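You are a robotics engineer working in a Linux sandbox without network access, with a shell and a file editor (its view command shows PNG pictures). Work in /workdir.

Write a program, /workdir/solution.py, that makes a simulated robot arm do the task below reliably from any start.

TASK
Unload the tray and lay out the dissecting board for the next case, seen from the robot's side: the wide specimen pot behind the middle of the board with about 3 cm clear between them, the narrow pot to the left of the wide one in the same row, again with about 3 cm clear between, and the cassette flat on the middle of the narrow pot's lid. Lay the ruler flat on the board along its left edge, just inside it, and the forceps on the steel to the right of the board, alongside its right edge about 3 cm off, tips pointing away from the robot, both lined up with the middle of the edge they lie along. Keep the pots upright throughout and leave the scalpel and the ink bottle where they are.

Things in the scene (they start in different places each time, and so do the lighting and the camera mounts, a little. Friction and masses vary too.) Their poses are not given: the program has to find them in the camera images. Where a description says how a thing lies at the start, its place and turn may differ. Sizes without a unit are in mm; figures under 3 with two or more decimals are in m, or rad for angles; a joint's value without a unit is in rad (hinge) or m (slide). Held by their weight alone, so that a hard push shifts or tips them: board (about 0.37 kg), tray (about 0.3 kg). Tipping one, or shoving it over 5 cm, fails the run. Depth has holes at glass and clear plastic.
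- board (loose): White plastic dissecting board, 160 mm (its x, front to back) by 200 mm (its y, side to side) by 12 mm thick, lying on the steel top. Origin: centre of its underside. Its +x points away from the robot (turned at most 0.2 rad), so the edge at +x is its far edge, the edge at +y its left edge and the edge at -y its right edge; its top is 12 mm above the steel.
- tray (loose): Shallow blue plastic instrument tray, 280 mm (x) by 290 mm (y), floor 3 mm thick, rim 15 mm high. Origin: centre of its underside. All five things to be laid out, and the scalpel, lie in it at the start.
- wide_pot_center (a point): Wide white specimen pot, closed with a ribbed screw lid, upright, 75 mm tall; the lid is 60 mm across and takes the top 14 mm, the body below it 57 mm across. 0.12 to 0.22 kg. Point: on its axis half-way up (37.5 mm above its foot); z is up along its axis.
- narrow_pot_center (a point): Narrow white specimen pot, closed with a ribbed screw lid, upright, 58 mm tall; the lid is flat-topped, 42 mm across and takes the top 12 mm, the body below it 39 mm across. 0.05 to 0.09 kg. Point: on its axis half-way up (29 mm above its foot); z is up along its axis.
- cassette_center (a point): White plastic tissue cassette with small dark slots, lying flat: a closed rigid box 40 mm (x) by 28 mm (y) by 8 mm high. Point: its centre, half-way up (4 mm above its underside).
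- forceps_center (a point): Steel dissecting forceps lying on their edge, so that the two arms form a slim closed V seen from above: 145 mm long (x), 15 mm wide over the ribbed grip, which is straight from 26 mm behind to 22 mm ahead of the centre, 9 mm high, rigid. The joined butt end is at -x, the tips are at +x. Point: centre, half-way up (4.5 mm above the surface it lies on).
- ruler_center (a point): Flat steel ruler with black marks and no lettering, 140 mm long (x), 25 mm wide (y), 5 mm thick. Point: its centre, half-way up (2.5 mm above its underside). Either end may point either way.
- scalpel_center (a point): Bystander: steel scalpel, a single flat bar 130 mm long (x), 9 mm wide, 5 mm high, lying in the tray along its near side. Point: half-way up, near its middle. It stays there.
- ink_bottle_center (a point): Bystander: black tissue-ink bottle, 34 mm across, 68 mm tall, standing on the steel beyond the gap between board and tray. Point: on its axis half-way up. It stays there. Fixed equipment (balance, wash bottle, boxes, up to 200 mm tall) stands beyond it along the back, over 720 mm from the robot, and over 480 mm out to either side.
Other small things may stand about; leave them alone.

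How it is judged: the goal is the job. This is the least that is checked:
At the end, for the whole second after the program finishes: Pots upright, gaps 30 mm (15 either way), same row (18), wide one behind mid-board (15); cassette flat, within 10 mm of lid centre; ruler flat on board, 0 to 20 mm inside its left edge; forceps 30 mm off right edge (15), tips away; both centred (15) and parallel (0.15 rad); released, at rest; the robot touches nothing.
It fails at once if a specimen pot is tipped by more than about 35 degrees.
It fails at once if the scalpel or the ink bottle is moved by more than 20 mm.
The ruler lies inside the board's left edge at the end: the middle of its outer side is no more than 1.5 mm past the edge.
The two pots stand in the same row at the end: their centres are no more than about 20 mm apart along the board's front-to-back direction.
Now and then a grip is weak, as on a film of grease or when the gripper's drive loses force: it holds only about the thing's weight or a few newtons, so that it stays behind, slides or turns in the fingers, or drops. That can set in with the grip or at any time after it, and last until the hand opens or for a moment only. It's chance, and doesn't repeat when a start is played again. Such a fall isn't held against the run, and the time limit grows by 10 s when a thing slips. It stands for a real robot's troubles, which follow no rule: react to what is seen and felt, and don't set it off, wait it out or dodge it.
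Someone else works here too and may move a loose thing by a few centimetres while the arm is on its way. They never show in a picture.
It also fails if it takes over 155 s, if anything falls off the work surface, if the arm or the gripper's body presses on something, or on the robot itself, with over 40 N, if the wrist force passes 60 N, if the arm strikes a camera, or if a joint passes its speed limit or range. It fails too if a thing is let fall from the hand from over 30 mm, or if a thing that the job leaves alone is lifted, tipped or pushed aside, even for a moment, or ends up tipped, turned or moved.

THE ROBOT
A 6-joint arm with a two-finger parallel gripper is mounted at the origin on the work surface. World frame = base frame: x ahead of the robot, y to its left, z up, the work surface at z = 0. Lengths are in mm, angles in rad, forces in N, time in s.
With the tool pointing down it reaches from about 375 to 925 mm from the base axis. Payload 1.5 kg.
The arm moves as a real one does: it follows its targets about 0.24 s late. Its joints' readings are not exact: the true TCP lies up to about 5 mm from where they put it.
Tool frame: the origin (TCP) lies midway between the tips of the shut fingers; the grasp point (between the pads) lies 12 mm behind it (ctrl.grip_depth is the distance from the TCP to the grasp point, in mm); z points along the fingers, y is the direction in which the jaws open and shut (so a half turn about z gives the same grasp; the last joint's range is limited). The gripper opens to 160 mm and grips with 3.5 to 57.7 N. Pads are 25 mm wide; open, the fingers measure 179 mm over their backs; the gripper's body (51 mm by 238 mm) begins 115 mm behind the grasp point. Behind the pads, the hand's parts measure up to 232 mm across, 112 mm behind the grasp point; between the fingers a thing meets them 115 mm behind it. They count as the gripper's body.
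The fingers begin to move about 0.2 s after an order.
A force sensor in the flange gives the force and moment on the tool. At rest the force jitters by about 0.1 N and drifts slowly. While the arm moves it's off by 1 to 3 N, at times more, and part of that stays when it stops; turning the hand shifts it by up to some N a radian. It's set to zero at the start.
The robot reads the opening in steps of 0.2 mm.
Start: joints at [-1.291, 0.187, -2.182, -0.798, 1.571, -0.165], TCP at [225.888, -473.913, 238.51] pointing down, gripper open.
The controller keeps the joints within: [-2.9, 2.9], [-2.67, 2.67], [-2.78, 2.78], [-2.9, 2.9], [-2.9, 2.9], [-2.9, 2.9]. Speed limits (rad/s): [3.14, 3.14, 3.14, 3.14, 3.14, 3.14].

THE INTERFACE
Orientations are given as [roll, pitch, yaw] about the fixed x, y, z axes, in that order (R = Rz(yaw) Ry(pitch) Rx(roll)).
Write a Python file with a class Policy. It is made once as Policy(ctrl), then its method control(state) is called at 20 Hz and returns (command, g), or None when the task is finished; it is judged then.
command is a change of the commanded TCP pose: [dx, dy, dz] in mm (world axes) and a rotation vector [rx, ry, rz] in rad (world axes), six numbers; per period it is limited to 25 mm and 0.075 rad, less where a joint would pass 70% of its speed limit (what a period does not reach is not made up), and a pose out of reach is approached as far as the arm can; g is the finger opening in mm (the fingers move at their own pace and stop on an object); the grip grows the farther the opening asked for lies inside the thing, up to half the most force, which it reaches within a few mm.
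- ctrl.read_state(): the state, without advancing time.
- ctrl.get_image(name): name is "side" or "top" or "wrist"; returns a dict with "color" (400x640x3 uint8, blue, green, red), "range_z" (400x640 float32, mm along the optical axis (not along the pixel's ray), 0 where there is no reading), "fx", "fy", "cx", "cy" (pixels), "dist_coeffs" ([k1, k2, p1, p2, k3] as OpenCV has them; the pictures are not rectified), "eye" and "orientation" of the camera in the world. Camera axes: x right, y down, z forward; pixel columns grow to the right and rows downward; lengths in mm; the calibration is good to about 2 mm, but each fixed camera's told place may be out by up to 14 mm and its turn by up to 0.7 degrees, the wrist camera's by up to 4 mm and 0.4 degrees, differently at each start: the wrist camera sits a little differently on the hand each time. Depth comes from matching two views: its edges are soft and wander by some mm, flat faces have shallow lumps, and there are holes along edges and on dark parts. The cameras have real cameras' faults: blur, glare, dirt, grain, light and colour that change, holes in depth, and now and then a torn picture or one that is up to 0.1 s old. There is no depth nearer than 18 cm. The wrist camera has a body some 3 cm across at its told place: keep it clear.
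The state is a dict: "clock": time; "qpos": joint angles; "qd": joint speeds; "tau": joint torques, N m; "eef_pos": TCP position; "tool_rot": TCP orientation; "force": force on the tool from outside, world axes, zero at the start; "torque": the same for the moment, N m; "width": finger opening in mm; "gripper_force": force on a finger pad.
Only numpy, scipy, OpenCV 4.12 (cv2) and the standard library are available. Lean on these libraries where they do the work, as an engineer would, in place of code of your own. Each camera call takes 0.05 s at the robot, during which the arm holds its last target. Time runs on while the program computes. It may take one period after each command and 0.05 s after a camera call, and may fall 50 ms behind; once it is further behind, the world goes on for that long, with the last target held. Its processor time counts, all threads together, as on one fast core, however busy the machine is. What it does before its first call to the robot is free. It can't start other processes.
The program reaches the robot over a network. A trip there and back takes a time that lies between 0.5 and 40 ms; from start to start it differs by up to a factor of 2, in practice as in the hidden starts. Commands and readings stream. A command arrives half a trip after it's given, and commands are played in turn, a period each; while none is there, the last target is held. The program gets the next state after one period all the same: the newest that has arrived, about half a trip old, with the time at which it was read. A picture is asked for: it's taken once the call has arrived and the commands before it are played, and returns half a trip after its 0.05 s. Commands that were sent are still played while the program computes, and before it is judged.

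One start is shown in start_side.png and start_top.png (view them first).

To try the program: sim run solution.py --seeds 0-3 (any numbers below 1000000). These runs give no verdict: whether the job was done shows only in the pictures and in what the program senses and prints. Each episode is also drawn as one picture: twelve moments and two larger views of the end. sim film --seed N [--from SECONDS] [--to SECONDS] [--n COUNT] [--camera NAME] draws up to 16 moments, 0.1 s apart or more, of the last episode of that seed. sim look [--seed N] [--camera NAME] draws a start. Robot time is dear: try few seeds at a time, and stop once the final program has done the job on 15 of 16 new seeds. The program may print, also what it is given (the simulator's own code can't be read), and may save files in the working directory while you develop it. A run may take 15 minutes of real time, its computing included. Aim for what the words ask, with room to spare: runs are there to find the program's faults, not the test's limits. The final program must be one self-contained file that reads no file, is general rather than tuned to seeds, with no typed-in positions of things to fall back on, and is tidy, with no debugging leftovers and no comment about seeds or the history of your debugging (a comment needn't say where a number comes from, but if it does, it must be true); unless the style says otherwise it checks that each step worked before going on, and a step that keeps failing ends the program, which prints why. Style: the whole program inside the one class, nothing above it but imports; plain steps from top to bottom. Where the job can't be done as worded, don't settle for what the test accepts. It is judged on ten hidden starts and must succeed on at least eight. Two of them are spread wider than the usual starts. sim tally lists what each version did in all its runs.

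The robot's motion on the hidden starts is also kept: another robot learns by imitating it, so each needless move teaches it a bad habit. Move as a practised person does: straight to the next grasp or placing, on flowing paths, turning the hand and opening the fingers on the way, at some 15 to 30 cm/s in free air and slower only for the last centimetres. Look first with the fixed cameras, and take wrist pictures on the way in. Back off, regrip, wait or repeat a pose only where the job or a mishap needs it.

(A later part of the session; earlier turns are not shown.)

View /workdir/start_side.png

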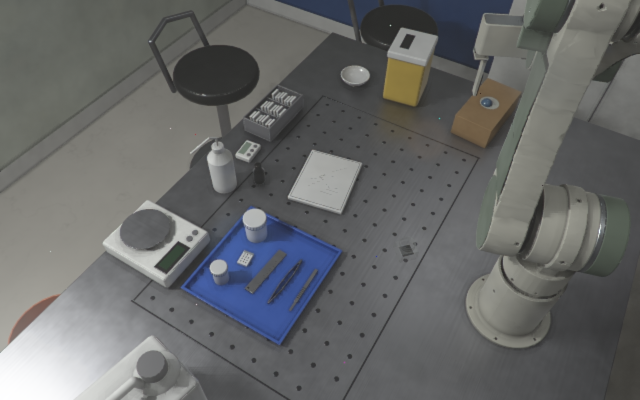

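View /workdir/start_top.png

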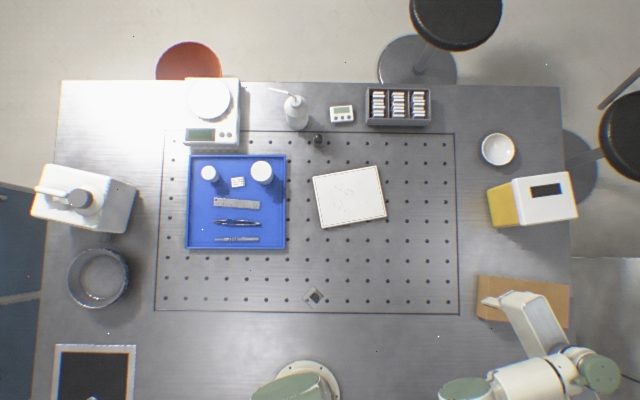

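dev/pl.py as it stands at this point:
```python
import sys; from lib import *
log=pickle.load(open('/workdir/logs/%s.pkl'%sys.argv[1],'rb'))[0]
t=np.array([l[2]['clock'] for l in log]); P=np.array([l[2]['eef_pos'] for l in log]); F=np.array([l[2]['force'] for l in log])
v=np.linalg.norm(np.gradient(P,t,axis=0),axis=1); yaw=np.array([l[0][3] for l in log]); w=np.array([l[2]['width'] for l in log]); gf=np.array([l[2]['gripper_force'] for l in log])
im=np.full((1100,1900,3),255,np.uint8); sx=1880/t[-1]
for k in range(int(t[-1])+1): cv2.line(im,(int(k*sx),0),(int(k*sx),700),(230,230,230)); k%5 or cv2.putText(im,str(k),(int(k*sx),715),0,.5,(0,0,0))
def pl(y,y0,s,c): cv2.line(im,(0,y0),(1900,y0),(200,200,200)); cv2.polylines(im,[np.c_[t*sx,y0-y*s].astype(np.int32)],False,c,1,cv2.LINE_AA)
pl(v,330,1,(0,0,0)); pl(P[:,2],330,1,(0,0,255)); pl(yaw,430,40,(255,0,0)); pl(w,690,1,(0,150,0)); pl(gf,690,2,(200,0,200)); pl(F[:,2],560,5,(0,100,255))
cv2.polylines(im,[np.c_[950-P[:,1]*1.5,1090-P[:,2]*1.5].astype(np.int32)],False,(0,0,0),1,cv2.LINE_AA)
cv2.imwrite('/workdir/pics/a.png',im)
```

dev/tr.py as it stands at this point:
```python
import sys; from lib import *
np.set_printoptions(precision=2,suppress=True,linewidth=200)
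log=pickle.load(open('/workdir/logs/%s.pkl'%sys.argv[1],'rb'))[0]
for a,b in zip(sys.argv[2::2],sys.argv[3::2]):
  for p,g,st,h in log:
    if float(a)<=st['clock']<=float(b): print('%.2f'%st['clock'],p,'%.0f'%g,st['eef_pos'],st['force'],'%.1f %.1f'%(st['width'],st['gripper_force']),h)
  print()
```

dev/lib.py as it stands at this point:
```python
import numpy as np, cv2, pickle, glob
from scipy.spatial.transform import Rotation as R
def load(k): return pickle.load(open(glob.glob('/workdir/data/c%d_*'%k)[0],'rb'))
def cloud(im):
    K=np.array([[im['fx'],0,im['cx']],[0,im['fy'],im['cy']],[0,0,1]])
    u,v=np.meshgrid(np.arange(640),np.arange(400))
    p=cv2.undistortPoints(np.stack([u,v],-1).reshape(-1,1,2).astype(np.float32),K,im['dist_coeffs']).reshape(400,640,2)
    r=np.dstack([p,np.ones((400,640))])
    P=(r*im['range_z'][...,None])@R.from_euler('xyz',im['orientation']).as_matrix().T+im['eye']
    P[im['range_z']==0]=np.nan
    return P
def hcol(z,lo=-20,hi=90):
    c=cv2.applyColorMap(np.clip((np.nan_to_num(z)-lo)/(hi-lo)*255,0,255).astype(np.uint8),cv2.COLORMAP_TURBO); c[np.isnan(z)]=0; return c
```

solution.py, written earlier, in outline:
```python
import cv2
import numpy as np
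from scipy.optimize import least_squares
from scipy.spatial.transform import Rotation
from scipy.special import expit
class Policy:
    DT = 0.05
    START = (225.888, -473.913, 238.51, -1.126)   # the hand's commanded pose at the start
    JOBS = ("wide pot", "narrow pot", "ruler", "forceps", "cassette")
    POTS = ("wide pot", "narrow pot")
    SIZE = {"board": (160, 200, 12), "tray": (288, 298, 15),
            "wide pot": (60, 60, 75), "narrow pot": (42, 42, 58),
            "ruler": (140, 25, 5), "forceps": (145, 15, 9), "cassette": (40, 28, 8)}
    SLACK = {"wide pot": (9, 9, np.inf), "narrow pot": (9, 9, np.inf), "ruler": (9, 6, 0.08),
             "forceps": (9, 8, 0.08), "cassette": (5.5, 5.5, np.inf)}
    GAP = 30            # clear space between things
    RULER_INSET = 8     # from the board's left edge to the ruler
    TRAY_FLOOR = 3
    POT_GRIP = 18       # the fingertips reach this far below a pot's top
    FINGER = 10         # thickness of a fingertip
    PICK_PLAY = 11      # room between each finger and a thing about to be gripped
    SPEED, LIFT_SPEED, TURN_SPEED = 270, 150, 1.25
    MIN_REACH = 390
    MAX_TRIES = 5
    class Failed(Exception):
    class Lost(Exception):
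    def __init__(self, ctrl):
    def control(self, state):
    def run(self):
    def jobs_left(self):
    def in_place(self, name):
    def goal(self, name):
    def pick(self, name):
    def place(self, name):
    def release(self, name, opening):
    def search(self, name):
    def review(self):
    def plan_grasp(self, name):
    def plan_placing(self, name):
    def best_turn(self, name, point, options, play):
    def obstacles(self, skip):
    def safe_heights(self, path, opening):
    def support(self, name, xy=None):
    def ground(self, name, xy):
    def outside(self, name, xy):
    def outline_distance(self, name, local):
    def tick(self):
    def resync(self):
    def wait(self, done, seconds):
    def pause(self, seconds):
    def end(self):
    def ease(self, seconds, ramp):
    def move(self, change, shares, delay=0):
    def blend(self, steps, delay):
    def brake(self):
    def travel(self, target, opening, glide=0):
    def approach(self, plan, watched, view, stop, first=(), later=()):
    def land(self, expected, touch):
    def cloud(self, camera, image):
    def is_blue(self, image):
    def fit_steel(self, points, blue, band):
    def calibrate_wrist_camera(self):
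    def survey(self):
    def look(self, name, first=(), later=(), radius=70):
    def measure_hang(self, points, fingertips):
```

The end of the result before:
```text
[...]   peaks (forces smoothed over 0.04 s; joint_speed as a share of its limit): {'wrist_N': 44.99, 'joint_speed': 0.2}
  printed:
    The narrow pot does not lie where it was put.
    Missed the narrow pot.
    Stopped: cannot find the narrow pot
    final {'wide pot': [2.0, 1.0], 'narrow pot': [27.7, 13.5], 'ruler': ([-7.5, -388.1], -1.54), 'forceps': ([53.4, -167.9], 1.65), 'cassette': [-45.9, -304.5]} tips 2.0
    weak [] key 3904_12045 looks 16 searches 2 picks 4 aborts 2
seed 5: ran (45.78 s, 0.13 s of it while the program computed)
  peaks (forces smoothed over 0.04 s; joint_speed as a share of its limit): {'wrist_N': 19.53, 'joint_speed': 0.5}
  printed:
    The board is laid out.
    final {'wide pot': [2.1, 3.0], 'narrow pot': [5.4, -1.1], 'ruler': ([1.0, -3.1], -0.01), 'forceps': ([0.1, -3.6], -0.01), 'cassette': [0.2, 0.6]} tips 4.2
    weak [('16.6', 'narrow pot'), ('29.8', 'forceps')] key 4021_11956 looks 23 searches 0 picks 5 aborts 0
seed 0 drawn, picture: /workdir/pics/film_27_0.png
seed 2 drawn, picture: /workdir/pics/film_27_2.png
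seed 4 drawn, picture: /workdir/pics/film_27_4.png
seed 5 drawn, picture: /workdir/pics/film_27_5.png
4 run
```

```bash
cd /workdir; cat logs/3904_12045.txt; echo; cat logs/4045_12228.txt; grep -h -E "landed|ends" logs/4021*.txt logs/4145*.txt; python3 dev/pl.py 4145_11916
```

View /workdir/pics/film_27_4.png

View /workdir/pics/a.png

```text
  0.00 pick wide pot
  2.73    #4 tray OK [ 574.09 -127.1    -0.11] d [ 6.35 -3.94 -0.  ] mis 0.05 seen 0.33 15ms 
  2.73    #4 wide pot OK [ 632.29 -195.85   -0.11] d [ 2.01 -0.3   0.  ] mis 0.09 seen 0.95 11ms 
  2.86    #4 ruler no [ 504.94 -127.76    1.15] d [ -3.55 -14.04  -0.26] mis 0.00 seen 0.00 15ms 
  2.91 ends 0.0(0) 0.0(0) z 106
  2.91    #4 forceps OK [ 574.59 -123.25    1.46] d [ 574.59 -123.25    1.46] mis 0.09 seen 0.46 42ms tips 0.0
  2.96    #4 cassette OK [659.59 -48.78   0.31] d [ 4.42 -9.37 -0.32] mis 0.20 seen 0.39 9ms 
  3.61 landed dz 2.8 [ 0.5   0.82 -0.13] hang 0.0 zerr 0.5 plane -2.1
  4.01 picked True w 59.527 F 28.9 hang 57.0 [ 632.29 -195.85   60.5    -1.13] [ 0.18 -0.24  0.6 ]
  6.46    #5 board OK [576.14 183.36  -0.17] d [ 1.76 -3.67 -0.01] mis 0.00 seen 0.48 12ms 
  6.74    #6 board OK [575.79 183.34  -0.18] d [-0.35 -0.02 -0.  ] mis 0.00 seen 0.53 8ms 
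  7.67 landed dz 0.9 [-0.14  0.47  1.93] hang 57.0 zerr 0.5 plane -1.8
  7.92 pick narrow pot
  8.53    #7 wide pot OK [715.4  159.1    0.44] d [1.75 0.16 0.  ] mis 0.07 seen 1.00 12ms 
  9.76    #8 tray OK [ 572.34 -130.43   -0.12] d [-1.74 -3.33 -0.01] mis 0.14 seen 0.63 20ms 
  9.76    #8 narrow pot OK [ 643.07 -115.63   -0.11] d [ 4.3  -1.24  0.  ] mis 0.03 seen 0.99 7ms 
  9.89    #8 ruler OK [ 512.78 -119.67    1.42] d [ 4.29 -5.95  0.01] mis 0.01 seen 0.89 24ms 
  9.94 ends 9.0(74) 0.0(0) z 92
  9.94    #8 forceps OK [ 573.5  -126.46    1.47] d [-1.09 -3.22  0.01] mis 0.04 seen 0.67 21ms tips 2.0
  9.99    #8 cassette OK [659.85 -45.23   0.71] d [0.27 3.54 0.4 ] mis 0.02 seen 0.89 8ms 
 10.64 landed dz 2.7 [ 0.33  0.07 -0.44] hang 0.0 zerr 0.5 plane -2.2
 11.04 picked True w 41.211 F 28.9 hang 40.0 [ 643.07 -115.63   43.5    -1.13] [ 0.32 -0.1   0.63]
 13.14    #9 wide pot OK [715.34 158.19   0.44] d [-0.06 -0.91  0.  ] mis 0.10 seen 1.00 8ms 
 13.14    #9 board OK [575.79 183.18  -0.19] d [-0.   -0.16 -0.01] mis 0.01 seen 0.92 11ms 
 13.88 landed dz 50.5 [-4.1  -0.67 13.32] hang 40.0 zerr 0.5 plane -1.6
 14.12 pick ruler
 14.72    #10 board OK [575.42 182.59  -0.18] d [-0.36 -0.59  0.01] mis 0.00 seen 0.78 7ms 
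 14.72    #10 narrow pot no [753.48 238.76   0.44] d [23.19  0.96  0.  ] mis 0.00 seen 0.11 8ms 
 14.72 abort [711.28 207.66 117.07]
 14.72 search narrow pot
 15.81    #11 narrow pot OK [758.63 245.48   0.44] d [28.34  7.68  0.  ] mis 0.18 seen 0.34 10ms 
 15.81 pick narrow pot
 16.29    #12 narrow pot OK [759.46 246.17   0.44] d [0.84 0.69 0.  ] mis 0.00 seen 0.34 7ms 
 16.43    #12 ruler no [ 512.78 -119.67    1.16] d [ 0.    0.   -0.26] mis 0.00 seen 0.00 10ms 
 16.48    #12 forceps no [ 573.5  -126.46    1.21] d [ 0.    0.   -0.26] mis 0.00 seen 0.00 8ms tips 2.0
 16.52    #12 cassette no [659.85 -45.23   0.4 ] d [ 0.    0.   -0.31] mis 0.00 seen 0.00 5ms 
 17.12 landed dz 11.9 [-19.43  -4.12  17.65] hang 0.0 zerr 0.5 plane -1.5
 17.88 abort [750.01 245.37  53.07]
 17.88 search narrow pot
 18.77    #13 narrow pot no [760.98 245.51   0.44] d [ 1.52 -0.66  0.  ] mis 4.73 seen 0.33 10ms 
 19.76    #14 narrow pot no [755.75 246.64   0.44] d [-3.71  0.47  0.  ] mis 0.37 seen 0.31 12ms 
 20.84    #15 narrow pot no [689.74  47.09   0.44] d [ -69.73 -199.08    0.  ] mis 0.25 seen 0.30 16ms 

  0.00 pick wide pot
  2.74    #4 tray OK [ 519.7  -240.12   -0.17] d [-5.89 -0.68 -0.03] mis 0.06 seen 0.62 14ms 
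  2.74    #4 wide pot OK [ 614.96 -161.49   -0.14] d [-4.05  6.65  0.  ] mis 0.12 seen 0.99 7ms 
  2.88    #4 narrow pot OK [ 602.47 -249.01   -0.14] d [-5.97  2.54  0.  ] mis 0.07 seen 1.00 8ms 
  2.92    #4 ruler OK [ 519.64 -233.24    1.3 ] d [-4.27 -2.58  0.01] mis 0.02 seen 0.83 18ms 
  2.98 ends 8.5(54) 6.5(53) z 104
  2.98    #4 forceps OK [ 463.56 -230.02    1.36] d [ 463.56 -230.02    1.36] mis 0.10 seen 0.97 51ms tips 2.0
  3.02    #4 cassette OK [ 572.44 -318.32   -0.51] d [-5.39 -1.17  0.12] mis 0.03 seen 1.00 11ms 
  3.02    #5 tray OK [ 520.41 -239.32   -0.15] d [0.72 0.8  0.02] mis 0.06 seen 0.60 20ms 
  3.02    #5 wide pot OK [ 615.01 -161.82   -0.14] d [ 0.05 -0.33  0.  ] mis 0.07 seen 1.00 7ms 
  3.90 landed dz 2.7 [-0.02 -0.24 -0.06] hang 0.0 zerr 0.5 plane 0.5
  4.30 picked True w 59.527 F 28.9 hang 57.0 [ 615.01 -161.82   60.5    -1.13] [ 0.24 -0.28  0.6 ]
  6.65    #6 board OK [528.6  273.13  -0.18] d [11.7  -9.98 -0.01] mis 0.01 seen 0.49 11ms 
  6.93    #7 board OK [528.68 273.11  -0.18] d [ 0.09 -0.02 -0.  ] mis 0.01 seen 0.55 11ms 
  7.82 landed dz 0.6 [-0.69 -0.12  1.29] hang 57.0 zerr 0.5 plane 0.6
  8.12 pick narrow pot
  8.72    #8 wide pot OK [667.56 248.46   0.44] d [1.18 0.6  0.  ] mis 0.08 seen 1.00 10ms 
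 10.80    #9 tray OK [ 521.35 -238.59   -0.16] d [ 0.94  0.73 -0.  ] mis 0.06 seen 0.55 19ms 
 10.80    #9 narrow pot OK [ 602.99 -248.26   -0.14] d [0.52 0.74 0.  ] mis 0.04 seen 0.99 11ms 
 10.93    #9 ruler OK [ 520.56 -233.23    1.3 ] d [ 0.92  0.01 -0.01] mis 0.01 seen 0.57 19ms 
 10.98 ends 8.2(52) 0.0(0) z 91
 10.98    #9 forceps OK [ 463.89 -229.53    1.37] d [0.33 0.49 0.01] mis 0.13 seen 0.76 17ms tips 3.2
 11.03    #9 cassette OK [ 573.02 -318.38   -0.54] d [ 0.58 -0.07 -0.03] mis 0.03 seen 1.00 9ms 
 11.68 landed dz 3.0 [-0.08 -0.71 -0.64] hang 0.0 zerr 0.5 plane 0.6
 12.08 picked True w 41.452000000000005 F 28.9 hang 40.0 [ 602.99 -248.26   43.5    -1.13] [ 0.31 -0.21  0.66]
 14.98    #10 wide pot OK [666.89 247.63   0.44] d [-0.67 -0.83  0.  ] mis 0.01 seen 1.00 8ms 
 14.98    #10 board OK [527.93 273.45  -0.18] d [-0.75  0.34  0.  ] mis 0.01 seen 0.95 7ms 
 16.16 landed dz 7.1 [-4.29 -1.81 13.77] hang 40.0 zerr 0.5 plane 1.0
 16.46 pick ruler
 17.06    #11 narrow pot OK [685.07 329.33   0.44] d [3.94 1.96 0.  ] mis 0.05 seen 0.99 7ms 
 19.49    #12 tray OK [ 519.69 -238.7    -0.14] d [-1.66 -0.11  0.01] mis 0.02 seen 0.63 15ms 
 19.49    #12 ruler OK [ 520.82 -233.49    1.3 ] d [ 0.26 -0.26  0.01] mis 0.01 seen 0.78 31ms 
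 19.62 ends 8.8(137) 6.0(103) z 54
 19.62    #12 forceps OK [ 465.49 -228.79    1.36] d [ 1.6   0.74 -0.01] mis 0.07 seen 1.00 29ms tips 6.1
 19.67    #12 cassette OK [ 573.42 -318.99   -0.52] d [ 0.4  -0.61  0.02] mis 0.01 seen 1.00 11ms 
 20.42 landed dz 0.5 [-3.5   0.48  4.58] hang 0.0 zerr 1.0 plane -0.2
 20.82 picked True w 24.582 F 28.9 hang 0.5 [ 520.82 -233.49    4.5    -1.84] [ 0.58 -0.28 -0.22]
 23.67    #13 board OK [528.49 271.57  -0.18] d [ 0.57 -1.88 -0.  ] mis 0.00 seen 0.74 11ms 
 24.70 landed dz 0.3 [-0.37  0.28  3.16] hang 0.5 zerr 1.0 plane 0.1
 25.00 pick forceps
 25.60    #14 board OK [528.42 269.08  -0.18] d [-0.07 -2.5   0.  ] mis 0.00 seen 0.82 10ms 
 25.60    #14 ruler OK [543.72 347.81   2.96] d [ 1.26 -2.03 -0.  ] mis 0.02 seen 0.76 26ms 
 27.88    #15 tray OK [ 530.2  -238.58   -0.13] d [10.51  0.12  0.01] mis 0.04 seen 0.67 15ms 
 27.88 ends 0.0(0) 6.9(104) z 64
 27.88    #15 forceps OK [ 470.56 -230.45    1.36] d [ 5.08 -1.66 -0.  ] mis 0.06 seen 0.45 31ms tips 6.2
 28.02    #15 cassette OK [ 578.54 -322.03   -0.53] d [ 5.12 -3.04 -0.01] mis 0.02 seen 0.83 10ms 
 28.17    #16 tray OK [ 532.17 -226.66   -0.11] d [ 1.97 11.92  0.02] mis 0.08 seen 0.67 20ms 
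 28.17 ends 0.0(0) 6.9(126) z 45
 28.17    #16 forceps OK [ 470.84 -230.55    1.37] d [ 0.28 -0.1   0.  ] mis 0.06 seen 0.54 35ms tips 6.3
 29.25 landed dz -0.3 [-3.56  2.44  4.07] hang 0.0 zerr 0.7 plane -0.6
 29.65 picked True w 14.701 F 28.7 hang 0.5 [ 470.84 -230.55    4.16    1.37] [ 0.55 -0.31 -0.4 ]
 31.70    #17 board OK [530.42 267.94  -0.16] d [ 2.   -1.14  0.02] mis 0.00 seen 0.75 11ms 
 32.88 landed dz -0.4 [-1.5   0.78  5.45] hang 0.5 zerr 0.7 plane -0.6
 33.17 pick cassette
 33.77 ends 0.0(0) 7.1(143) z 27
 33.77    #18 forceps OK [511.03 133.65  -0.16] d [2.25 0.49 0.  ] mis 0.05 seen 0.58 35ms tips 6.2
 35.71    #19 tray OK [ 535.24 -242.27   -0.14] d [  3.07 -15.61  -0.03] mis 0.09 seen 0.37 15ms 
 35.71    #19 cassette OK [ 586.18 -322.16   -0.55] d [ 7.64 -0.13 -0.02] mis 0.01 seen 1.00 11ms 
 35.99    #20 tray OK [ 535.33 -241.82   -0.14] d [0.09 0.44 0.  ] mis 0.17 seen 0.32 17ms 
 35.99    #20 cassette OK [ 586.35 -321.67   -0.53] d [0.17 0.49 0.02] mis 0.01 seen 1.00 14ms 
 36.92 landed dz 1.0 [-1.33  2.27  6.73] hang 0.0 zerr 1.6 plane 0.5
 37.33 picked True w 27.715 F 28.9 hang 0.5 [ 586.35 -321.67    5.14   -0.53] [ 0.68 -0.3  -0.45]
 40.42    #21 narrow pot no [685.24 331.02   0.44] d [0.17 1.69 0.  ] mis 0.13 seen 0.09 8ms 
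 40.71    #22 narrow pot no [684.81 328.78   0.44] d [-0.25 -0.55  0.  ] mis 0.15 seen 0.15 7ms 
 40.71 abort [682.79 325.88  99.63]
 40.71 search narrow pot
 41.39    #23 narrow pot OK [685.53 327.97   0.44] d [ 0.47 -1.36  0.  ] mis 0.10 seen 0.34 7ms 
 41.77    #24 narrow pot OK [685.21 328.37   0.44] d [-0.32  0.4   0.  ] mis 0.08 seen 0.34 7ms 
 43.05 landed dz 0.2 [-1.01 -0.16  3.41] hang 0.5 zerr 1.6 plane 1.1
 43.90    #25 board OK [529.51 269.54  -0.17] d [-0.91  1.6  -0.01] mis 0.03 seen 0.46 7ms 
 43.90    #25 cassette OK [682.77 326.87  -0.56] d [-2.44 -1.5  -0.03] mis 0.03 seen 0.86 11ms 
 44.98    #26 board OK [528.38 269.21  -0.18] d [-1.14 -0.32 -0.  ] mis 0.00 seen 0.96 15ms 
 45.12    #26 wide pot OK [668.72 246.43   0.44] d [ 1.83 -1.2   0.  ] mis 0.01 seen 0.98 8ms 
 45.17    #26 narrow pot OK [689.21 326.79   0.44] d [ 4.   -1.58  0.  ] mis 0.18 seen 0.91 5ms 
 45.22    #26 ruler OK [542.78 346.99   2.96] d [-0.94 -0.82 -0.  ] mis 0.02 seen 0.99 21ms 
 45.27 ends 7.6(35) 6.5(52) z 209
 45.27    #26 forceps OK [508.64 132.49  -0.15] d [-2.39 -1.16  0.01] mis 0.06 seen 0.96 22ms tips 7.3
 45.32    #26 cassette OK [686.73 322.89  -0.56] d [ 3.96 -3.98  0.  ] mis 0.11 seen 1.00 10ms 
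  4.41 ends 7.5(42) 6.4(54) z 105
  5.38 landed dz 2.1 [ 0.06 -0.   -0.33] hang 0.0 zerr 0.5 plane -2.3
  9.96 landed dz 0.5 [-0.38  0.66  3.57] hang 57.0 zerr 0.5 plane -2.4
 13.86 landed dz 2.4 [ 0.34 -0.36 -0.53] hang 0.0 zerr 0.5 plane -3.0
 17.57 landed dz 5.3 [-3.84  2.59 10.31] hang 40.0 zerr 0.5 plane -2.4
 20.56 ends 8.9(124) 0.0(0) z 54
 21.41 landed dz -0.1 [ 0.1  -0.65  3.38] hang 0.0 zerr 0.4 plane -3.1
 25.38 landed dz -0.9 [-1.86 -0.66  3.97] hang 0.5 zerr 0.4 plane -3.4
 28.09 ends 0.0(0) 6.6(126) z 60
 29.16 landed dz -0.4 [-1.26 -5.43  3.86] hang 0.0 zerr 0.0 plane -3.4
 33.73 landed dz 0.2 [-1.47 -1.5   2.77] hang 0.5 zerr 0.0 plane -2.6
 34.52 ends 0.0(0) 7.5(116) z 23
 38.16 landed dz 0.7 [-4.3  -2.17  6.61] hang 0.0 zerr 0.7 plane -2.8
 42.23 landed dz 0.1 [-3.04 -1.36  5.13] hang 0.5 zerr 0.7 plane -2.3
 44.41 ends 0.0(0) 5.8(44) z 209
  2.57 ends 8.8(92) 5.7(80) z 106
  3.54 landed dz 2.4 [-0.22  0.23 -0.71] hang 0.0 zerr 0.5 plane 1.1
  6.89 landed dz 1.0 [-7.63 -0.71 11.48] hang 57.0 zerr 0.5 plane 1.5
 10.54 landed dz 2.8 [ 0.01  0.05 -0.33] hang 0.0 zerr 0.5 plane 1.6
 15.02 landed dz 0.6 [-4.5  -0.61  5.64] hang 40.0 zerr 0.5 plane 1.9
 18.22 ends 9.0(115) 0.0(0) z 53
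 19.17 landed dz -0.3 [1.03 1.25 3.22] hang 0.0 zerr 0.2 plane 0.5
 23.09 landed dz -0.1 [-5.72 -1.97  3.13] hang 0.5 zerr 0.2 plane 0.8
 25.87 ends 0.0(0) 6.6(111) z 61
 26.14 ends 0.0(0) 6.9(129) z 43
 27.02 landed dz 0.3 [-7.18 -7.16  8.17] hang 0.0 zerr 0.5 plane 0.8
 30.79 landed dz -1.2 [-5.49 -0.84  2.82] hang 0.5 zerr 0.5 plane 0.1
 31.64 ends 0.0(0) 7.3(125) z 27
 33.79 landed dz 0.6 [-6.09 -0.51  3.43] hang 0.0 zerr 1.1 plane 1.0
 37.77 landed dz 0.1 [-6.77 -1.9   4.15] hang 0.5 zerr 1.1 plane 1.8
 39.97 ends 0.0(0) 4.3(21) z 209
```

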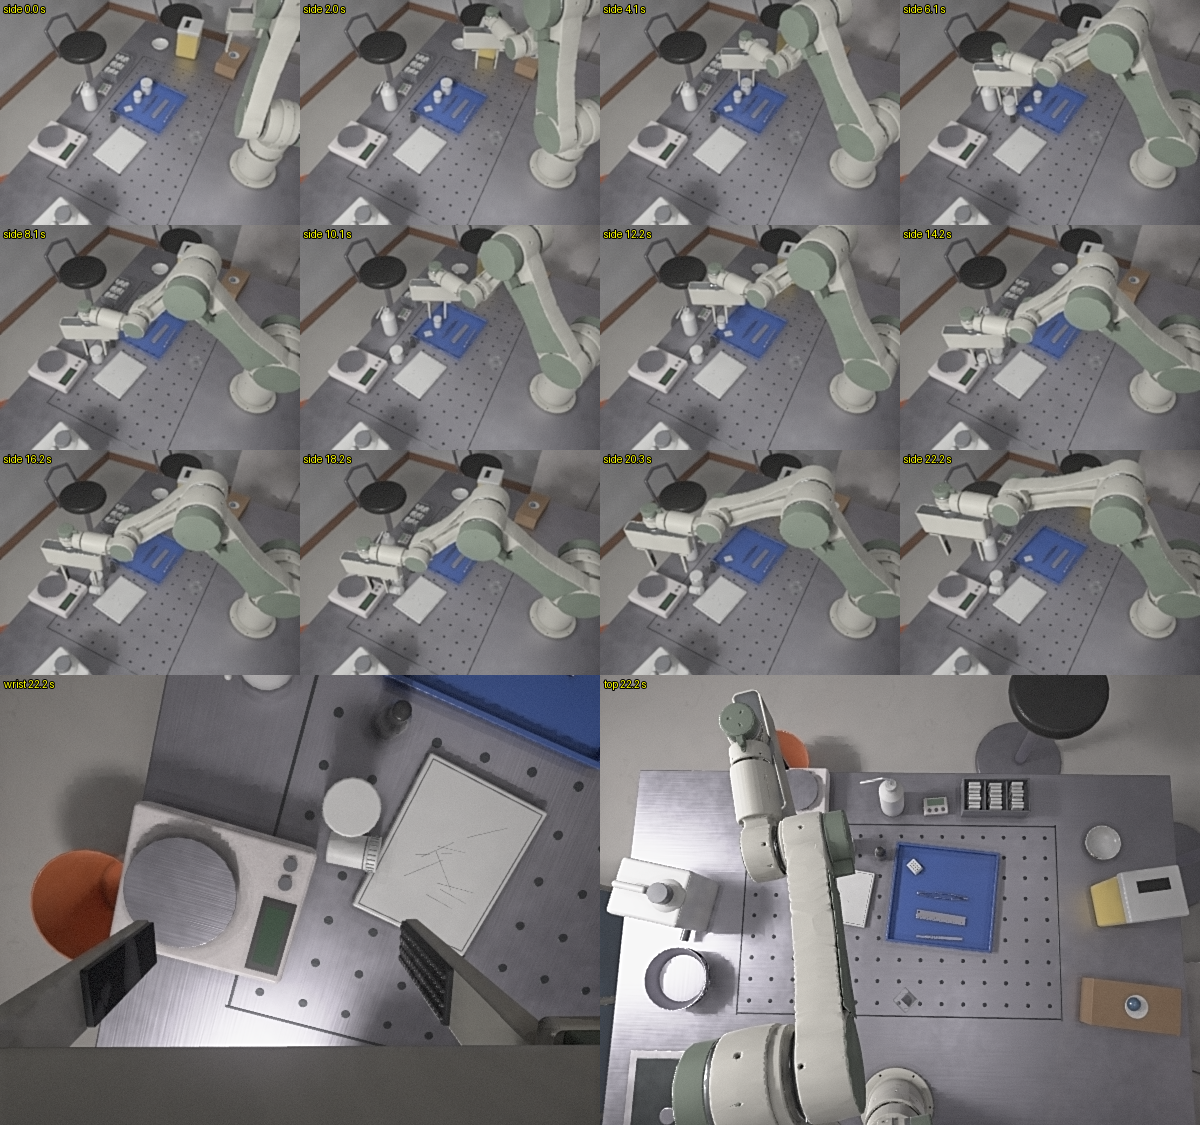

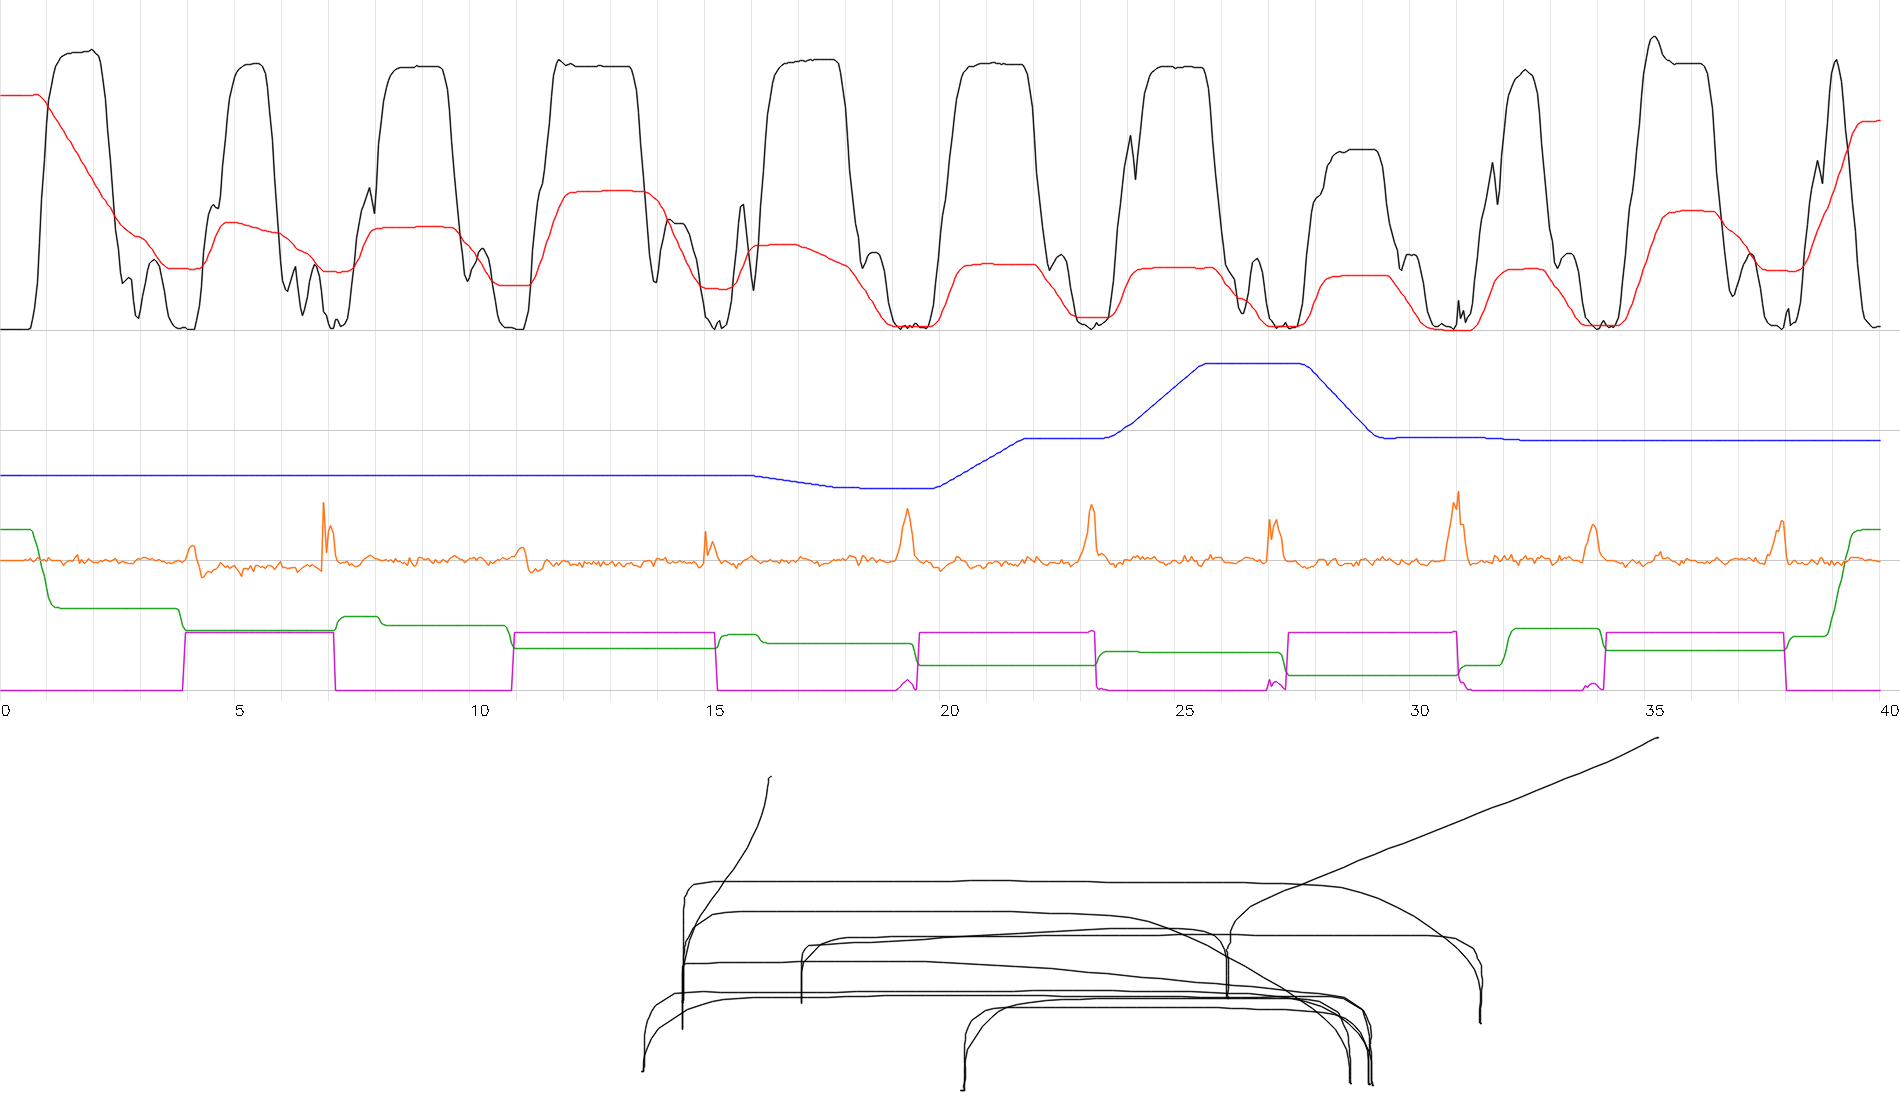

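```bash
cd /workdir; python3 dev/tr.py 4045_12228 20.2 21.2 29.1 30.0; cat > dev/t4.py <<'E'
import sys,time; sys.path.insert(0,'/workdir')
from lib import *
from solution import Policy
np.set_printoptions(precision=2,suppress=True,linewidth=200)
class C:
    def get_image(s,n): return s.im
class P(Policy):
    def orient_forceps(s,pose,points):
        along, across = s.to_local(points[:, :2], pose).T
        relief = points[:, 2] - s.support("forceps", pose[:2]); o=[]
        for side in (-1, 1):
            e=(np.abs(side * along - 65) < 6) & (relief < 14)
            a=e&(abs(across)<2.5); b=e&(abs(across)<6)
            c=(np.abs(side * along - 62) < 6) & (relief < 14)&(abs(across)<1.5)
            o.append([np.percentile(relief[a],70),np.percentile(relief[a],40),relief[b].mean(),relief[c].mean(),b.sum()] if c.sum()>8 and a.sum()>8 else None)
        s.o=o; return pose
for f in sorted(glob.glob('/workdir/logs/*.pkl')):
    log,ims,sh,fin=pickle.load(open(f,'rb'))
    for i,(n,im,st,pose) in enumerate(ims):
        pose=ims[i+1][3] if i+1<len(ims) else fin
        if n=='wrist' and 'forceps' in pose:
            c=C(); c.im=im; p=P(c); p.camera_shift=sh; p.pose={k:v.copy() for k,v in pose.items()}; p.state=st; p.sent[:3]=st['eef_pos']; p.o=None
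            if np.hypot(*(p.pose['forceps'][:2]-st['eef_pos'][:2]))<200 and p.look('forceps',radius=15) and p.o: print(f[-14:],i,'%3.0f'%st['eef_pos'][2],*[np.array(x) if x else '[                             ]' for x in p.o])
log,ims,sh,fin=pickle.load(open('/workdir/logs/4045_12228.pkl','rb'))
cv2.imwrite('/workdir/pics/a.png',np.vstack([np.hstack([ims[i][1]['color'],hcol(cloud(ims[i][1])[...,2],0,90)]) for i in (10,11,21,23)]))
E
python3 dev/t4.py
```

View /workdir/pics/a.png

```text
20.22 [ 520.82 -233.49    2.3    -1.84] 47 [ 520.74 -233.05   10.01] [-0.7  -0.53 -0.35] 47.0 0.0 None
20.27 [ 520.82 -233.49    2.3    -1.84] 47 [ 520.55 -233.04    7.29] [-0.71 -0.42 -0.8 ] 47.0 0.0 None
20.32 [ 520.82 -233.49    2.3    -1.84] 47 [ 520.47 -233.08    5.38] [-0.7  -0.68  0.14] 47.0 0.0 None
20.37 [ 520.82 -233.49    2.3    -1.84] 47 [ 520.57 -233.19    4.27] [-1.08 -0.89 -0.45] 47.0 0.0 None
20.42 [ 520.82 -233.49    3.84   -1.84] 15 [ 520.9 -233.4    4. ] [-3.5   0.48  4.58] 47.0 2.6 None
20.47 [ 520.82 -233.49    4.5    -1.84] 15 [ 521.34 -233.68    3.99] [-2.35  0.7   5.73] 47.0 2.8 None
20.52 [ 520.82 -233.49    4.5    -1.84] 15 [ 521.5  -233.8     3.98] [-3.12  0.65  7.16] 47.0 3.5 None
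20.57 [ 520.82 -233.49    4.5    -1.84] 15 [ 521.63 -233.9     3.99] [-2.83  0.61  6.94] 47.0 3.7 None
20.62 [ 520.82 -233.49    4.5    -1.84] 15 [ 521.64 -233.9     4.  ] [-2.59  0.64  6.53] 47.0 3.3 None
20.67 [ 520.82 -233.49    4.5    -1.84] 15 [ 521.49 -233.93    3.99] [-2.79  0.33  5.39] 46.3 3.2 None
20.72 [ 520.82 -233.49    4.5    -1.84] 15 [ 521.24 -233.97    4.01] [-2.   -0.49  1.58] 40.2 0.8 None
20.77 [ 520.82 -233.49    4.5    -1.84] 15 [ 521.58 -233.85    4.16] [ 0.31 -0.76  0.19] 31.3 0.0 None
20.82 [ 520.82 -233.49    4.75   -1.84] 15 [ 521.4  -233.77    4.27] [-1.07 -0.65 -0.01] 24.6 28.9 ruler
20.87 [ 520.82 -233.49    5.84   -1.84] 15 [ 521.36 -233.72    4.28] [-0.45 -1.3  -0.56] 24.3 28.8 ruler
20.92 [ 520.82 -233.49    8.38   -1.84] 15 [ 521.23 -233.69    4.31] [-0.67 -0.83 -0.57] 24.3 28.8 ruler
20.97 [ 520.82 -233.49   12.62   -1.84] 15 [ 521.23 -233.63    4.35] [-0.49 -1.12 -0.43] 24.3 28.8 ruler
21.02 [ 520.82 -233.29   18.3    -1.84] 15 [ 521.23 -233.67    4.49] [-0.43 -0.52 -0.48] 24.3 28.8 ruler
21.07 [ 520.86 -232.39   24.83   -1.83] 15 [ 521.07 -233.6     4.72] [-0.63 -0.55 -0.67] 24.3 28.8 ruler
21.12 [ 520.94 -230.11   31.61   -1.83] 15 [ 520.72 -233.35    5.32] [-0.77 -0.72 -0.88] 24.3 28.8 ruler
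21.17 [ 521.09 -225.83   38.39   -1.82] 15 [ 520.35 -233.12    6.78] [-1.   -0.93 -1.11] 24.3 28.8 ruler

29.10 [ 470.84 -230.55    2.      1.37] 37 [ 470.55 -230.48    3.9 ] [-1.39  1.33  0.06] 37.1 0.0 None
29.15 [ 470.84 -230.55    1.6     1.37] 37 [ 470.74 -230.62    3.69] [-2.77  2.19  2.49] 37.1 1.1 None
29.20 [ 470.84 -230.55    1.6     1.37] 37 [ 470.83 -230.68    3.68] [-3.22  2.01  2.82] 36.9 1.0 None
29.25 [ 470.84 -230.55    3.39    1.37] 5 [ 471.04 -230.83    3.66] [-3.56  2.44  4.07] 36.9 2.0 None
29.30 [ 470.84 -230.55    4.16    1.37] 5 [ 471.23 -231.      3.65] [-4.15  2.57  6.57] 37.1 3.3 None
29.35 [ 470.84 -230.55    4.16    1.37] 5 [ 471.5  -231.25    3.64] [-4.77  3.63  9.67] 37.1 4.7 None
29.40 [ 470.84 -230.55    4.16    1.37] 5 [ 471.69 -231.44    3.65] [-4.86  3.89 10.95] 37.1 5.4 None
29.45 [ 470.84 -230.55    4.16    1.37] 5 [ 471.7  -231.44    3.66] [-4.23  3.37  9.06] 37.1 4.4 None
29.50 [ 470.84 -230.55    4.16    1.37] 5 [ 471.54 -231.49    3.66] [-4.21  2.71  7.02] 36.1 3.7 None
29.55 [ 470.84 -230.55    4.16    1.37] 5 [ 471.12 -231.54    3.67] [-4.29  1.69  3.62] 30.1 1.9 None
29.60 [ 470.84 -230.55    4.16    1.37] 5 [ 471.53 -231.13    3.73] [-1.79  1.57  0.49] 21.4 0.0 None
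29.65 [ 470.84 -230.55    4.42    1.37] 5 [ 471.39 -230.86    3.77] [-1.73  1.33  0.76] 14.7 28.7 forceps
29.70 [ 470.84 -230.55    5.55    1.37] 5 [ 471.25 -230.94    3.79] [-1.57  1.64 -0.54] 14.7 28.7 forceps
29.75 [ 470.84 -230.55    8.18    1.37] 5 [ 471.27 -230.94    3.9 ] [-1.91  1.46 -0.28] 14.7 28.7 forceps
29.80 [ 470.84 -230.55   12.55    1.37] 5 [ 471.3  -230.8     3.98] [-1.83  1.74 -0.43] 14.7 28.7 forceps
29.85 [ 470.86 -230.36   18.42    1.37] 5 [ 471.23 -230.89    4.11] [-1.89  1.71 -0.37] 14.7 28.7 forceps
29.90 [ 470.94 -229.48   25.16    1.36] 5 [ 471.   -230.77    4.33] [-2.09  1.29 -0.83] 14.7 28.7 forceps
29.95 [ 471.15 -227.24   32.16    1.35] 5 [ 470.69 -230.44    4.98] [-2.08  1.37 -0.67] 14.7 28.7 forceps
30.00 [ 471.53 -223.05   38.91    1.34] 5 [ 470.31 -230.26    6.53] [-2.23  1.24 -1.03] 14.7 28.7 forceps

3904_12045.pkl 4 118 [                             ] [                             ]
3904_12045.pkl 8 102 [  8.97   7.91   5.18   7.75 205.  ] [                             ]
4021_11956.pkl 4 119 [  7.89   7.22   6.35   7.16 143.  ] [  6.43   5.93   4.16   5.6  162.  ]
4021_11956.pkl 5 103 [  9.1    8.22   7.18   8.34 175.  ] [  6.83   6.41   5.17   6.19 167.  ]
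4021_11956.pkl 13  62 [  8.83   7.8    4.68   7.56 293.  ] [                             ]
4021_11956.pkl 16  60 [                             ] [  6.64   5.67   3.23   4.36 278.  ]
4021_11956.pkl 18  23 [                             ] [  7.49   6.88   3.24   5.61 298.  ]
4021_11956.pkl 22 209 [                             ] [  5.85   5.28   3.32   5.5  113.  ]
4045_12228.pkl 4 119 [  8.56   7.79   5.22   7.88 192.  ] [  6.53   5.92   4.53   5.76 140.  ]
4045_12228.pkl 5 103 [  7.99   7.1    5.32   7.11 207.  ] [  6.49   5.8    4.26   5.8  175.  ]
4045_12228.pkl 9 103 [  8.3    7.7    5.69   7.5  204.  ] [                             ]
4045_12228.pkl 12  63 [  8.81   7.96   4.79   6.87 317.  ] [  6.     5.23   3.8    4.27 212.  ]
4045_12228.pkl 15  64 [                             ] [  6.92   6.2    3.21   4.82 253.  ]
4045_12228.pkl 16  45 [                             ] [  6.9    5.54   2.58   4.45 314.  ]
4045_12228.pkl 18  27 [                             ] [  7.06   6.4    3.49   4.88 340.  ]
4045_12228.pkl 26 209 [ 7.37  5.87  4.85  5.73 85.  ] [  6.53   5.61   3.83   5.85 120.  ]
4145_11916.pkl 4 122 [  8.79   8.1    4.93   7.43 217.  ] [  5.67   4.63   3.46   4.01 173.  ]
4145_11916.pkl 5 104 [  8.77   8.07   4.64   7.15 225.  ] [  6.39   5.45   4.17   4.9  190.  ]
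4145_11916.pkl 12  61 [  8.95   8.19   5.06   8.07 290.  ] [                             ]
4145_11916.pkl 15  61 [                             ] [  6.57   5.48   2.97   4.47 271.  ]
4145_11916.pkl 16  43 [                             ] [  6.93   5.68   2.93   4.64 327.  ]
4145_11916.pkl 18  27 [                             ] [  7.27   6.59   3.52   5.   312.  ]
4145_11916.pkl 22 209 [                             ] [ 4.39  3.18  1.42  3.01 75.  ]
```

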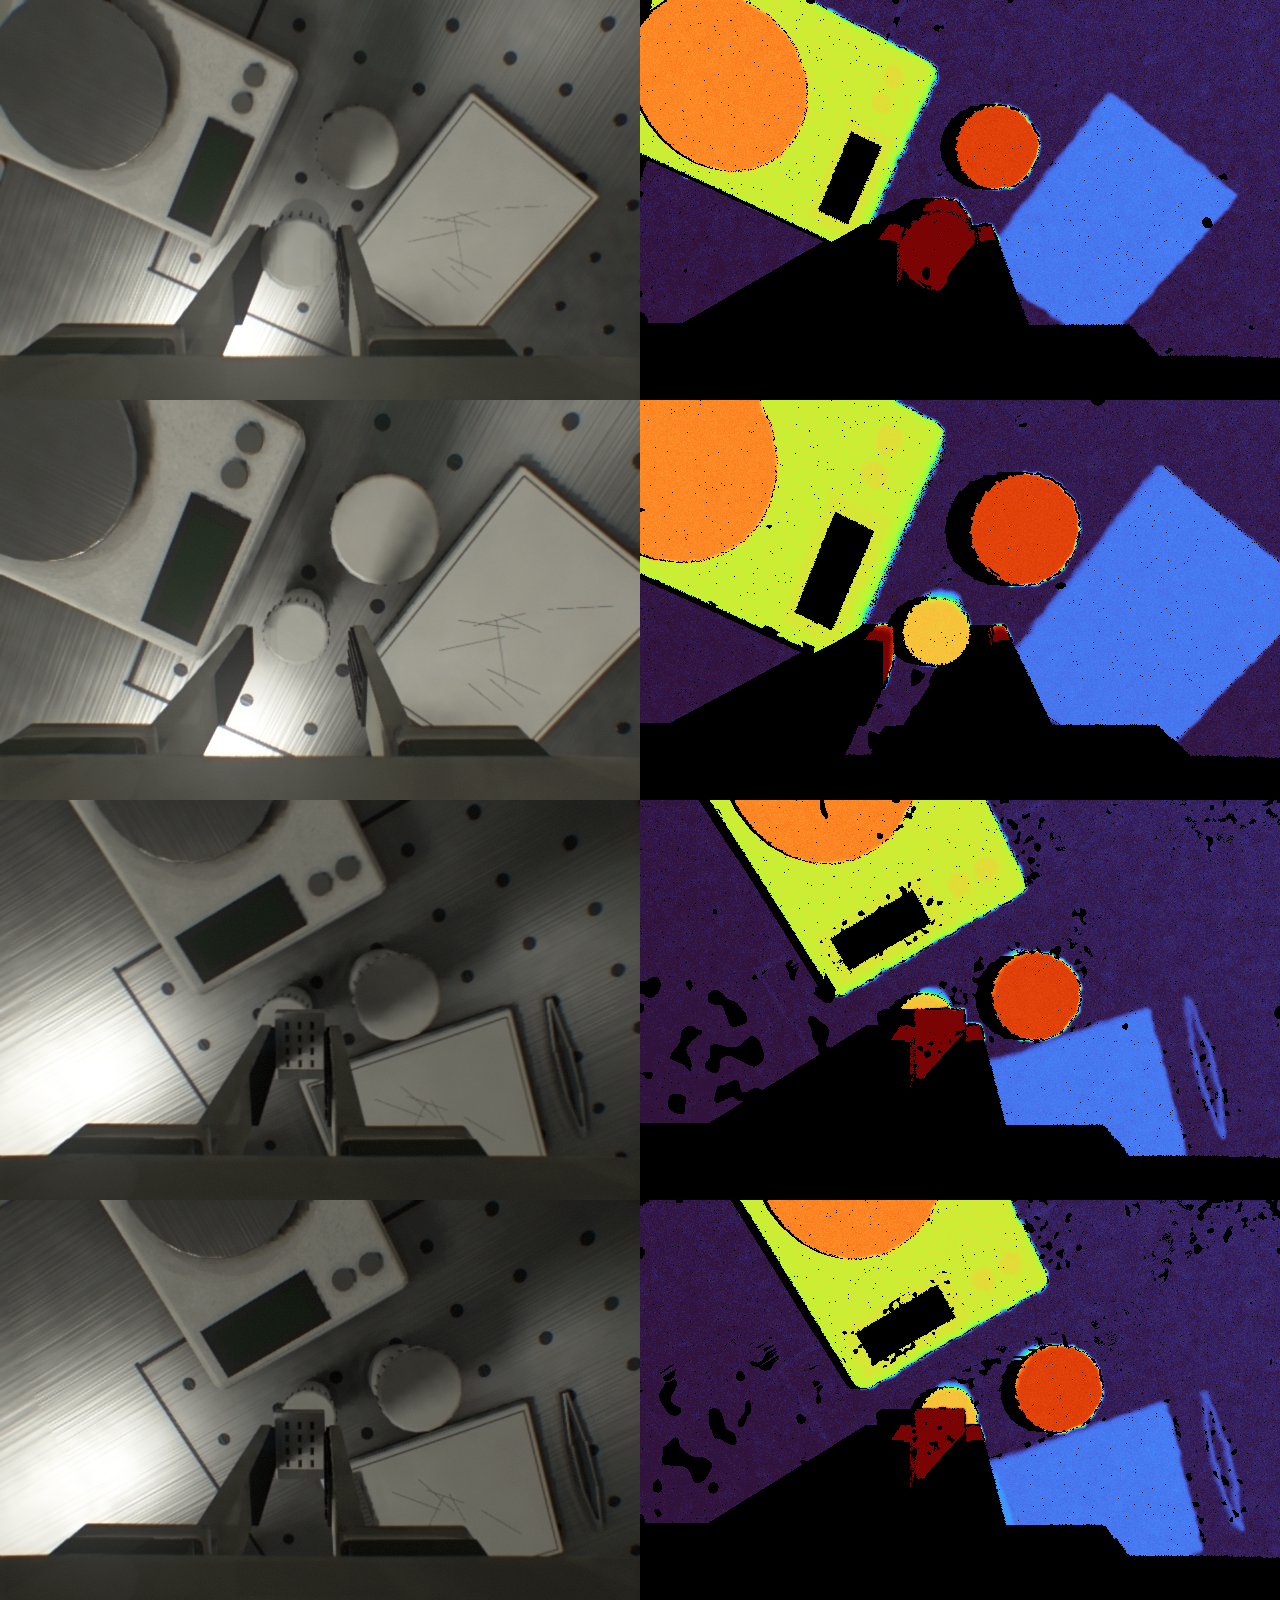

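```bash
cd /workdir; cat > dev/t5.py <<'E'
import sys,time; sys.path.insert(0,'/workdir')
from lib import *
from solution import Policy
np.set_printoptions(precision=1,suppress=True,linewidth=200)
class C:
    def get_image(s,n): return s.im
class P(Policy):
    def locate(s,name,points,blue,*a):
        s.pts=points; return super().locate(name,points,blue,*a)
for f in sorted(glob.glob('/workdir/logs/*.pkl')):
    log,ims,sh,fin=pickle.load(open(f,'rb'))
    for i,(n,im,st,pose) in enumerate(ims):
      for name in ('wide pot','narrow pot'):
        if n=='wrist' and name in pose and abs(pose[name][2]-.44)<.02:
            first=[q[3][name] for q in ims if name in q[3] and abs(q[3][name][2]-.44)<.02][0]
            c=C(); c.im=im; p=P(c); p.camera_shift=sh; p.pose={k:v.copy() for k,v in pose.items()}; p.state=st; p.sent[:3]=st['eef_pos']
            if np.hypot(*(p.pose[name][:2]-st['eef_pos'][:2]))<150 and p.look(name,radius=15):
                X=p.pts; h=p.SIZE[name][2]; m=(abs(X[:,2]-h)<3)&(p.outside(name,X[:,:2])<6)
                cc,r=cv2.minEnclosingCircle(X[m][:,:2].astype(np.float32))
                print(f[-14:],i,name[:4],'z %3.0f yaw %.1f'%(st['eef_pos'][2],st['tool_rot'][2]),p.pose[name][:2]-first[:2],X[m][:,:2].mean(0)-first[:2],cc-first[:2],'%.1f h %.1f'%(r,np.median(X[m][:,2])))
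E
python3 dev/t5.py
```

```text
3904_12045.pkl 7 wide z  85 yaw -1.1 [1.8 0.2] [ 2.3 -2.2] [ 2.  -1.2] 30.7 h 74.8
3904_12045.pkl 9 wide z 138 yaw -1.1 [ 1.7 -0.7] [ 2.3 -1.1] [ 1.6 -0.9] 30.6 h 74.9
3904_12045.pkl 10 wide z 117 yaw -1.2 [ 1.9 -0.9] [ 2.6 -1.4] [ 2.3 -0.6] 30.3 h 74.9
3904_12045.pkl 11 narr z 125 yaw -1.3 [28.5  7.5] [28.7 18.9] [28.7 18.9] 0.0 h 55.3
3904_12045.pkl 12 narr z 121 yaw -1.3 [29.2  8.4] [32.8 15.4] [32.8 15.4] 0.0 h 55.1
3904_12045.pkl 14 wide z 194 yaw -1.3 [ 1.7 -0.5] [ 2.4 -0.6] [ 2.  -0.1] 30.2 h 74.8
3904_12045.pkl 15 wide z 284 yaw -1.3 [ 1.9 -0.7] [ 2.3 -0.8] [ 1.6 -0.6] 29.9 h 74.8
4021_11956.pkl 8 wide z  86 yaw -1.1 [ 1.5 -0.6] [ 2.  -2.7] [ 1.6 -1.8] 30.8 h 75.2
4021_11956.pkl 11 wide z 137 yaw -1.1 [ 0.8 -1.8] [ 1.5 -1.8] [ 1.3 -1.6] 30.5 h 75.3
4021_11956.pkl 12 narr z  73 yaw -1.1 [ 4.4 -2.2] [ 4.6 -4. ] [ 4.2 -3.4] 21.9 h 58.2
4021_11956.pkl 20 wide z 116 yaw -0.0 [-1.2 -2.8] [ 2.2 -0.3] [ 1.  -1.2] 30.6 h 75.1
4021_11956.pkl 20 narr z 116 yaw -0.0 [ 4.1 -3.3] [12.1 -3.9] [ 5.2 -2.8] 21.4 h 58.0
4021_11956.pkl 21 wide z  83 yaw -0.0 [-1.4 -3.7] [ 2.9 -1.8] [ 1.3 -1.6] 30.7 h 75.1
4021_11956.pkl 21 narr z  83 yaw -0.0 [ 3.9 -3.3] [ 8.1 -4. ] [ 4.6 -5.3] 23.0 h 58.2
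4021_11956.pkl 22 wide z 209 yaw -0.0 [ 2.2 -2.7] [ 1.8 -2.4] [ 1.6 -2.6] 30.2 h 75.3
4021_11956.pkl 22 narr z 209 yaw -0.0 [ 6.4 -2.5] [-4.4 -7.2] [ 8.1 -4.9] 24.8 h 58.4
4045_12228.pkl 8 wide z  84 yaw -1.1 [1.2 0.6] [ 1.8 -1.8] [ 1.5 -0.5] 31.0 h 74.8
4045_12228.pkl 10 wide z 138 yaw -1.1 [ 0.5 -0.2] [ 1.2 -0.5] [1.1 0. ] 30.2 h 74.8
4045_12228.pkl 11 narr z  73 yaw -1.1 [3.9 2. ] [ 4.3 -0.3] [4.1 0.2] 21.7 h 57.9
4045_12228.pkl 21 wide z 118 yaw -0.5 [-0.3  0.1] [ 1.5 -0.1] [ 0.4 -0.1] 30.2 h 74.8
4045_12228.pkl 22 wide z 100 yaw -0.5 [-0.7  0. ] [1.5 0. ] [ 0.5 -0.1] 30.6 h 74.8
4045_12228.pkl 23 wide z 120 yaw -0.5 [-0.9 -0. ] [1.4 0.3] [ 0.6 -0.7] 30.7 h 74.8
4045_12228.pkl 23 narr z 120 yaw -0.5 [4.4 0.6] [12.7 -8.1] [ 6.  -1.2] 20.9 h 57.7
4045_12228.pkl 24 wide z 124 yaw -0.5 [-0.8 -0.1] [1.4 0.1] [ 0.4 -0. ] 30.5 h 74.7
4045_12228.pkl 24 narr z 124 yaw -0.5 [4.1 1. ] [13.4 -7.3] [ 5.7 -0.8] 20.8 h 57.8
4045_12228.pkl 25 wide z  83 yaw -0.5 [-0.5  0. ] [1.8 0.3] [0.3 0.1] 30.6 h 74.7
4045_12228.pkl 25 narr z  83 yaw -0.5 [5.2 0.2] [12.2  5.7] [ 3.6 -2.2] 24.7 h 57.9
4045_12228.pkl 26 wide z 209 yaw -0.5 [ 2.3 -1.4] [ 1.2 -2. ] [ 0.9 -2.2] 29.9 h 74.8
4045_12228.pkl 26 narr z 209 yaw -0.5 [ 8.1 -0.6] [ 4.3 -5.4] [ 6.2 -3.6] 23.4 h 58.2
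4145_11916.pkl 8 wide z  85 yaw -1.1 [2.2 0.4] [ 2.9 -2.1] [ 2.1 -0.9] 30.7 h 74.9
4145_11916.pkl 10 wide z 139 yaw -1.1 [ 2.2 -0.5] [ 3.9 -2.3] [ 2.3 -0.1] 30.0 h 74.9
4145_11916.pkl 11 narr z  65 yaw -1.1 [2.2 0.4] [ 2.1 -2.5] [ 2.  -1.7] 21.9 h 57.9
4145_11916.pkl 20 wide z 117 yaw -0.3 [0.5 0.3] [3.5 1. ] [1.6 1. ] 30.3 h 74.9
4145_11916.pkl 20 narr z 117 yaw -0.3 [ 2.  -0.1] [12.  -2.9] [ 4.4 -1.7] 21.2 h 57.9
4145_11916.pkl 21 wide z  83 yaw -0.3 [-0.5 -0.3] [3.5 1.2] [1.6 0.6] 30.7 h 75.0
4145_11916.pkl 21 narr z  83 yaw -0.3 [1.6 0.8] [ 5.9 -3.2] [ 3.3 -1.1] 21.6 h 58.1
4145_11916.pkl 22 wide z 209 yaw -0.3 [ 2.5 -0.2] [ 1.3 -1. ] [2.6 0.2] 30.1 h 74.9
4145_11916.pkl 22 narr z 209 yaw -0.3 [5.2 0.9] [-4.3 -4.7] [3.7 0.5] 23.8 h 58.0
```

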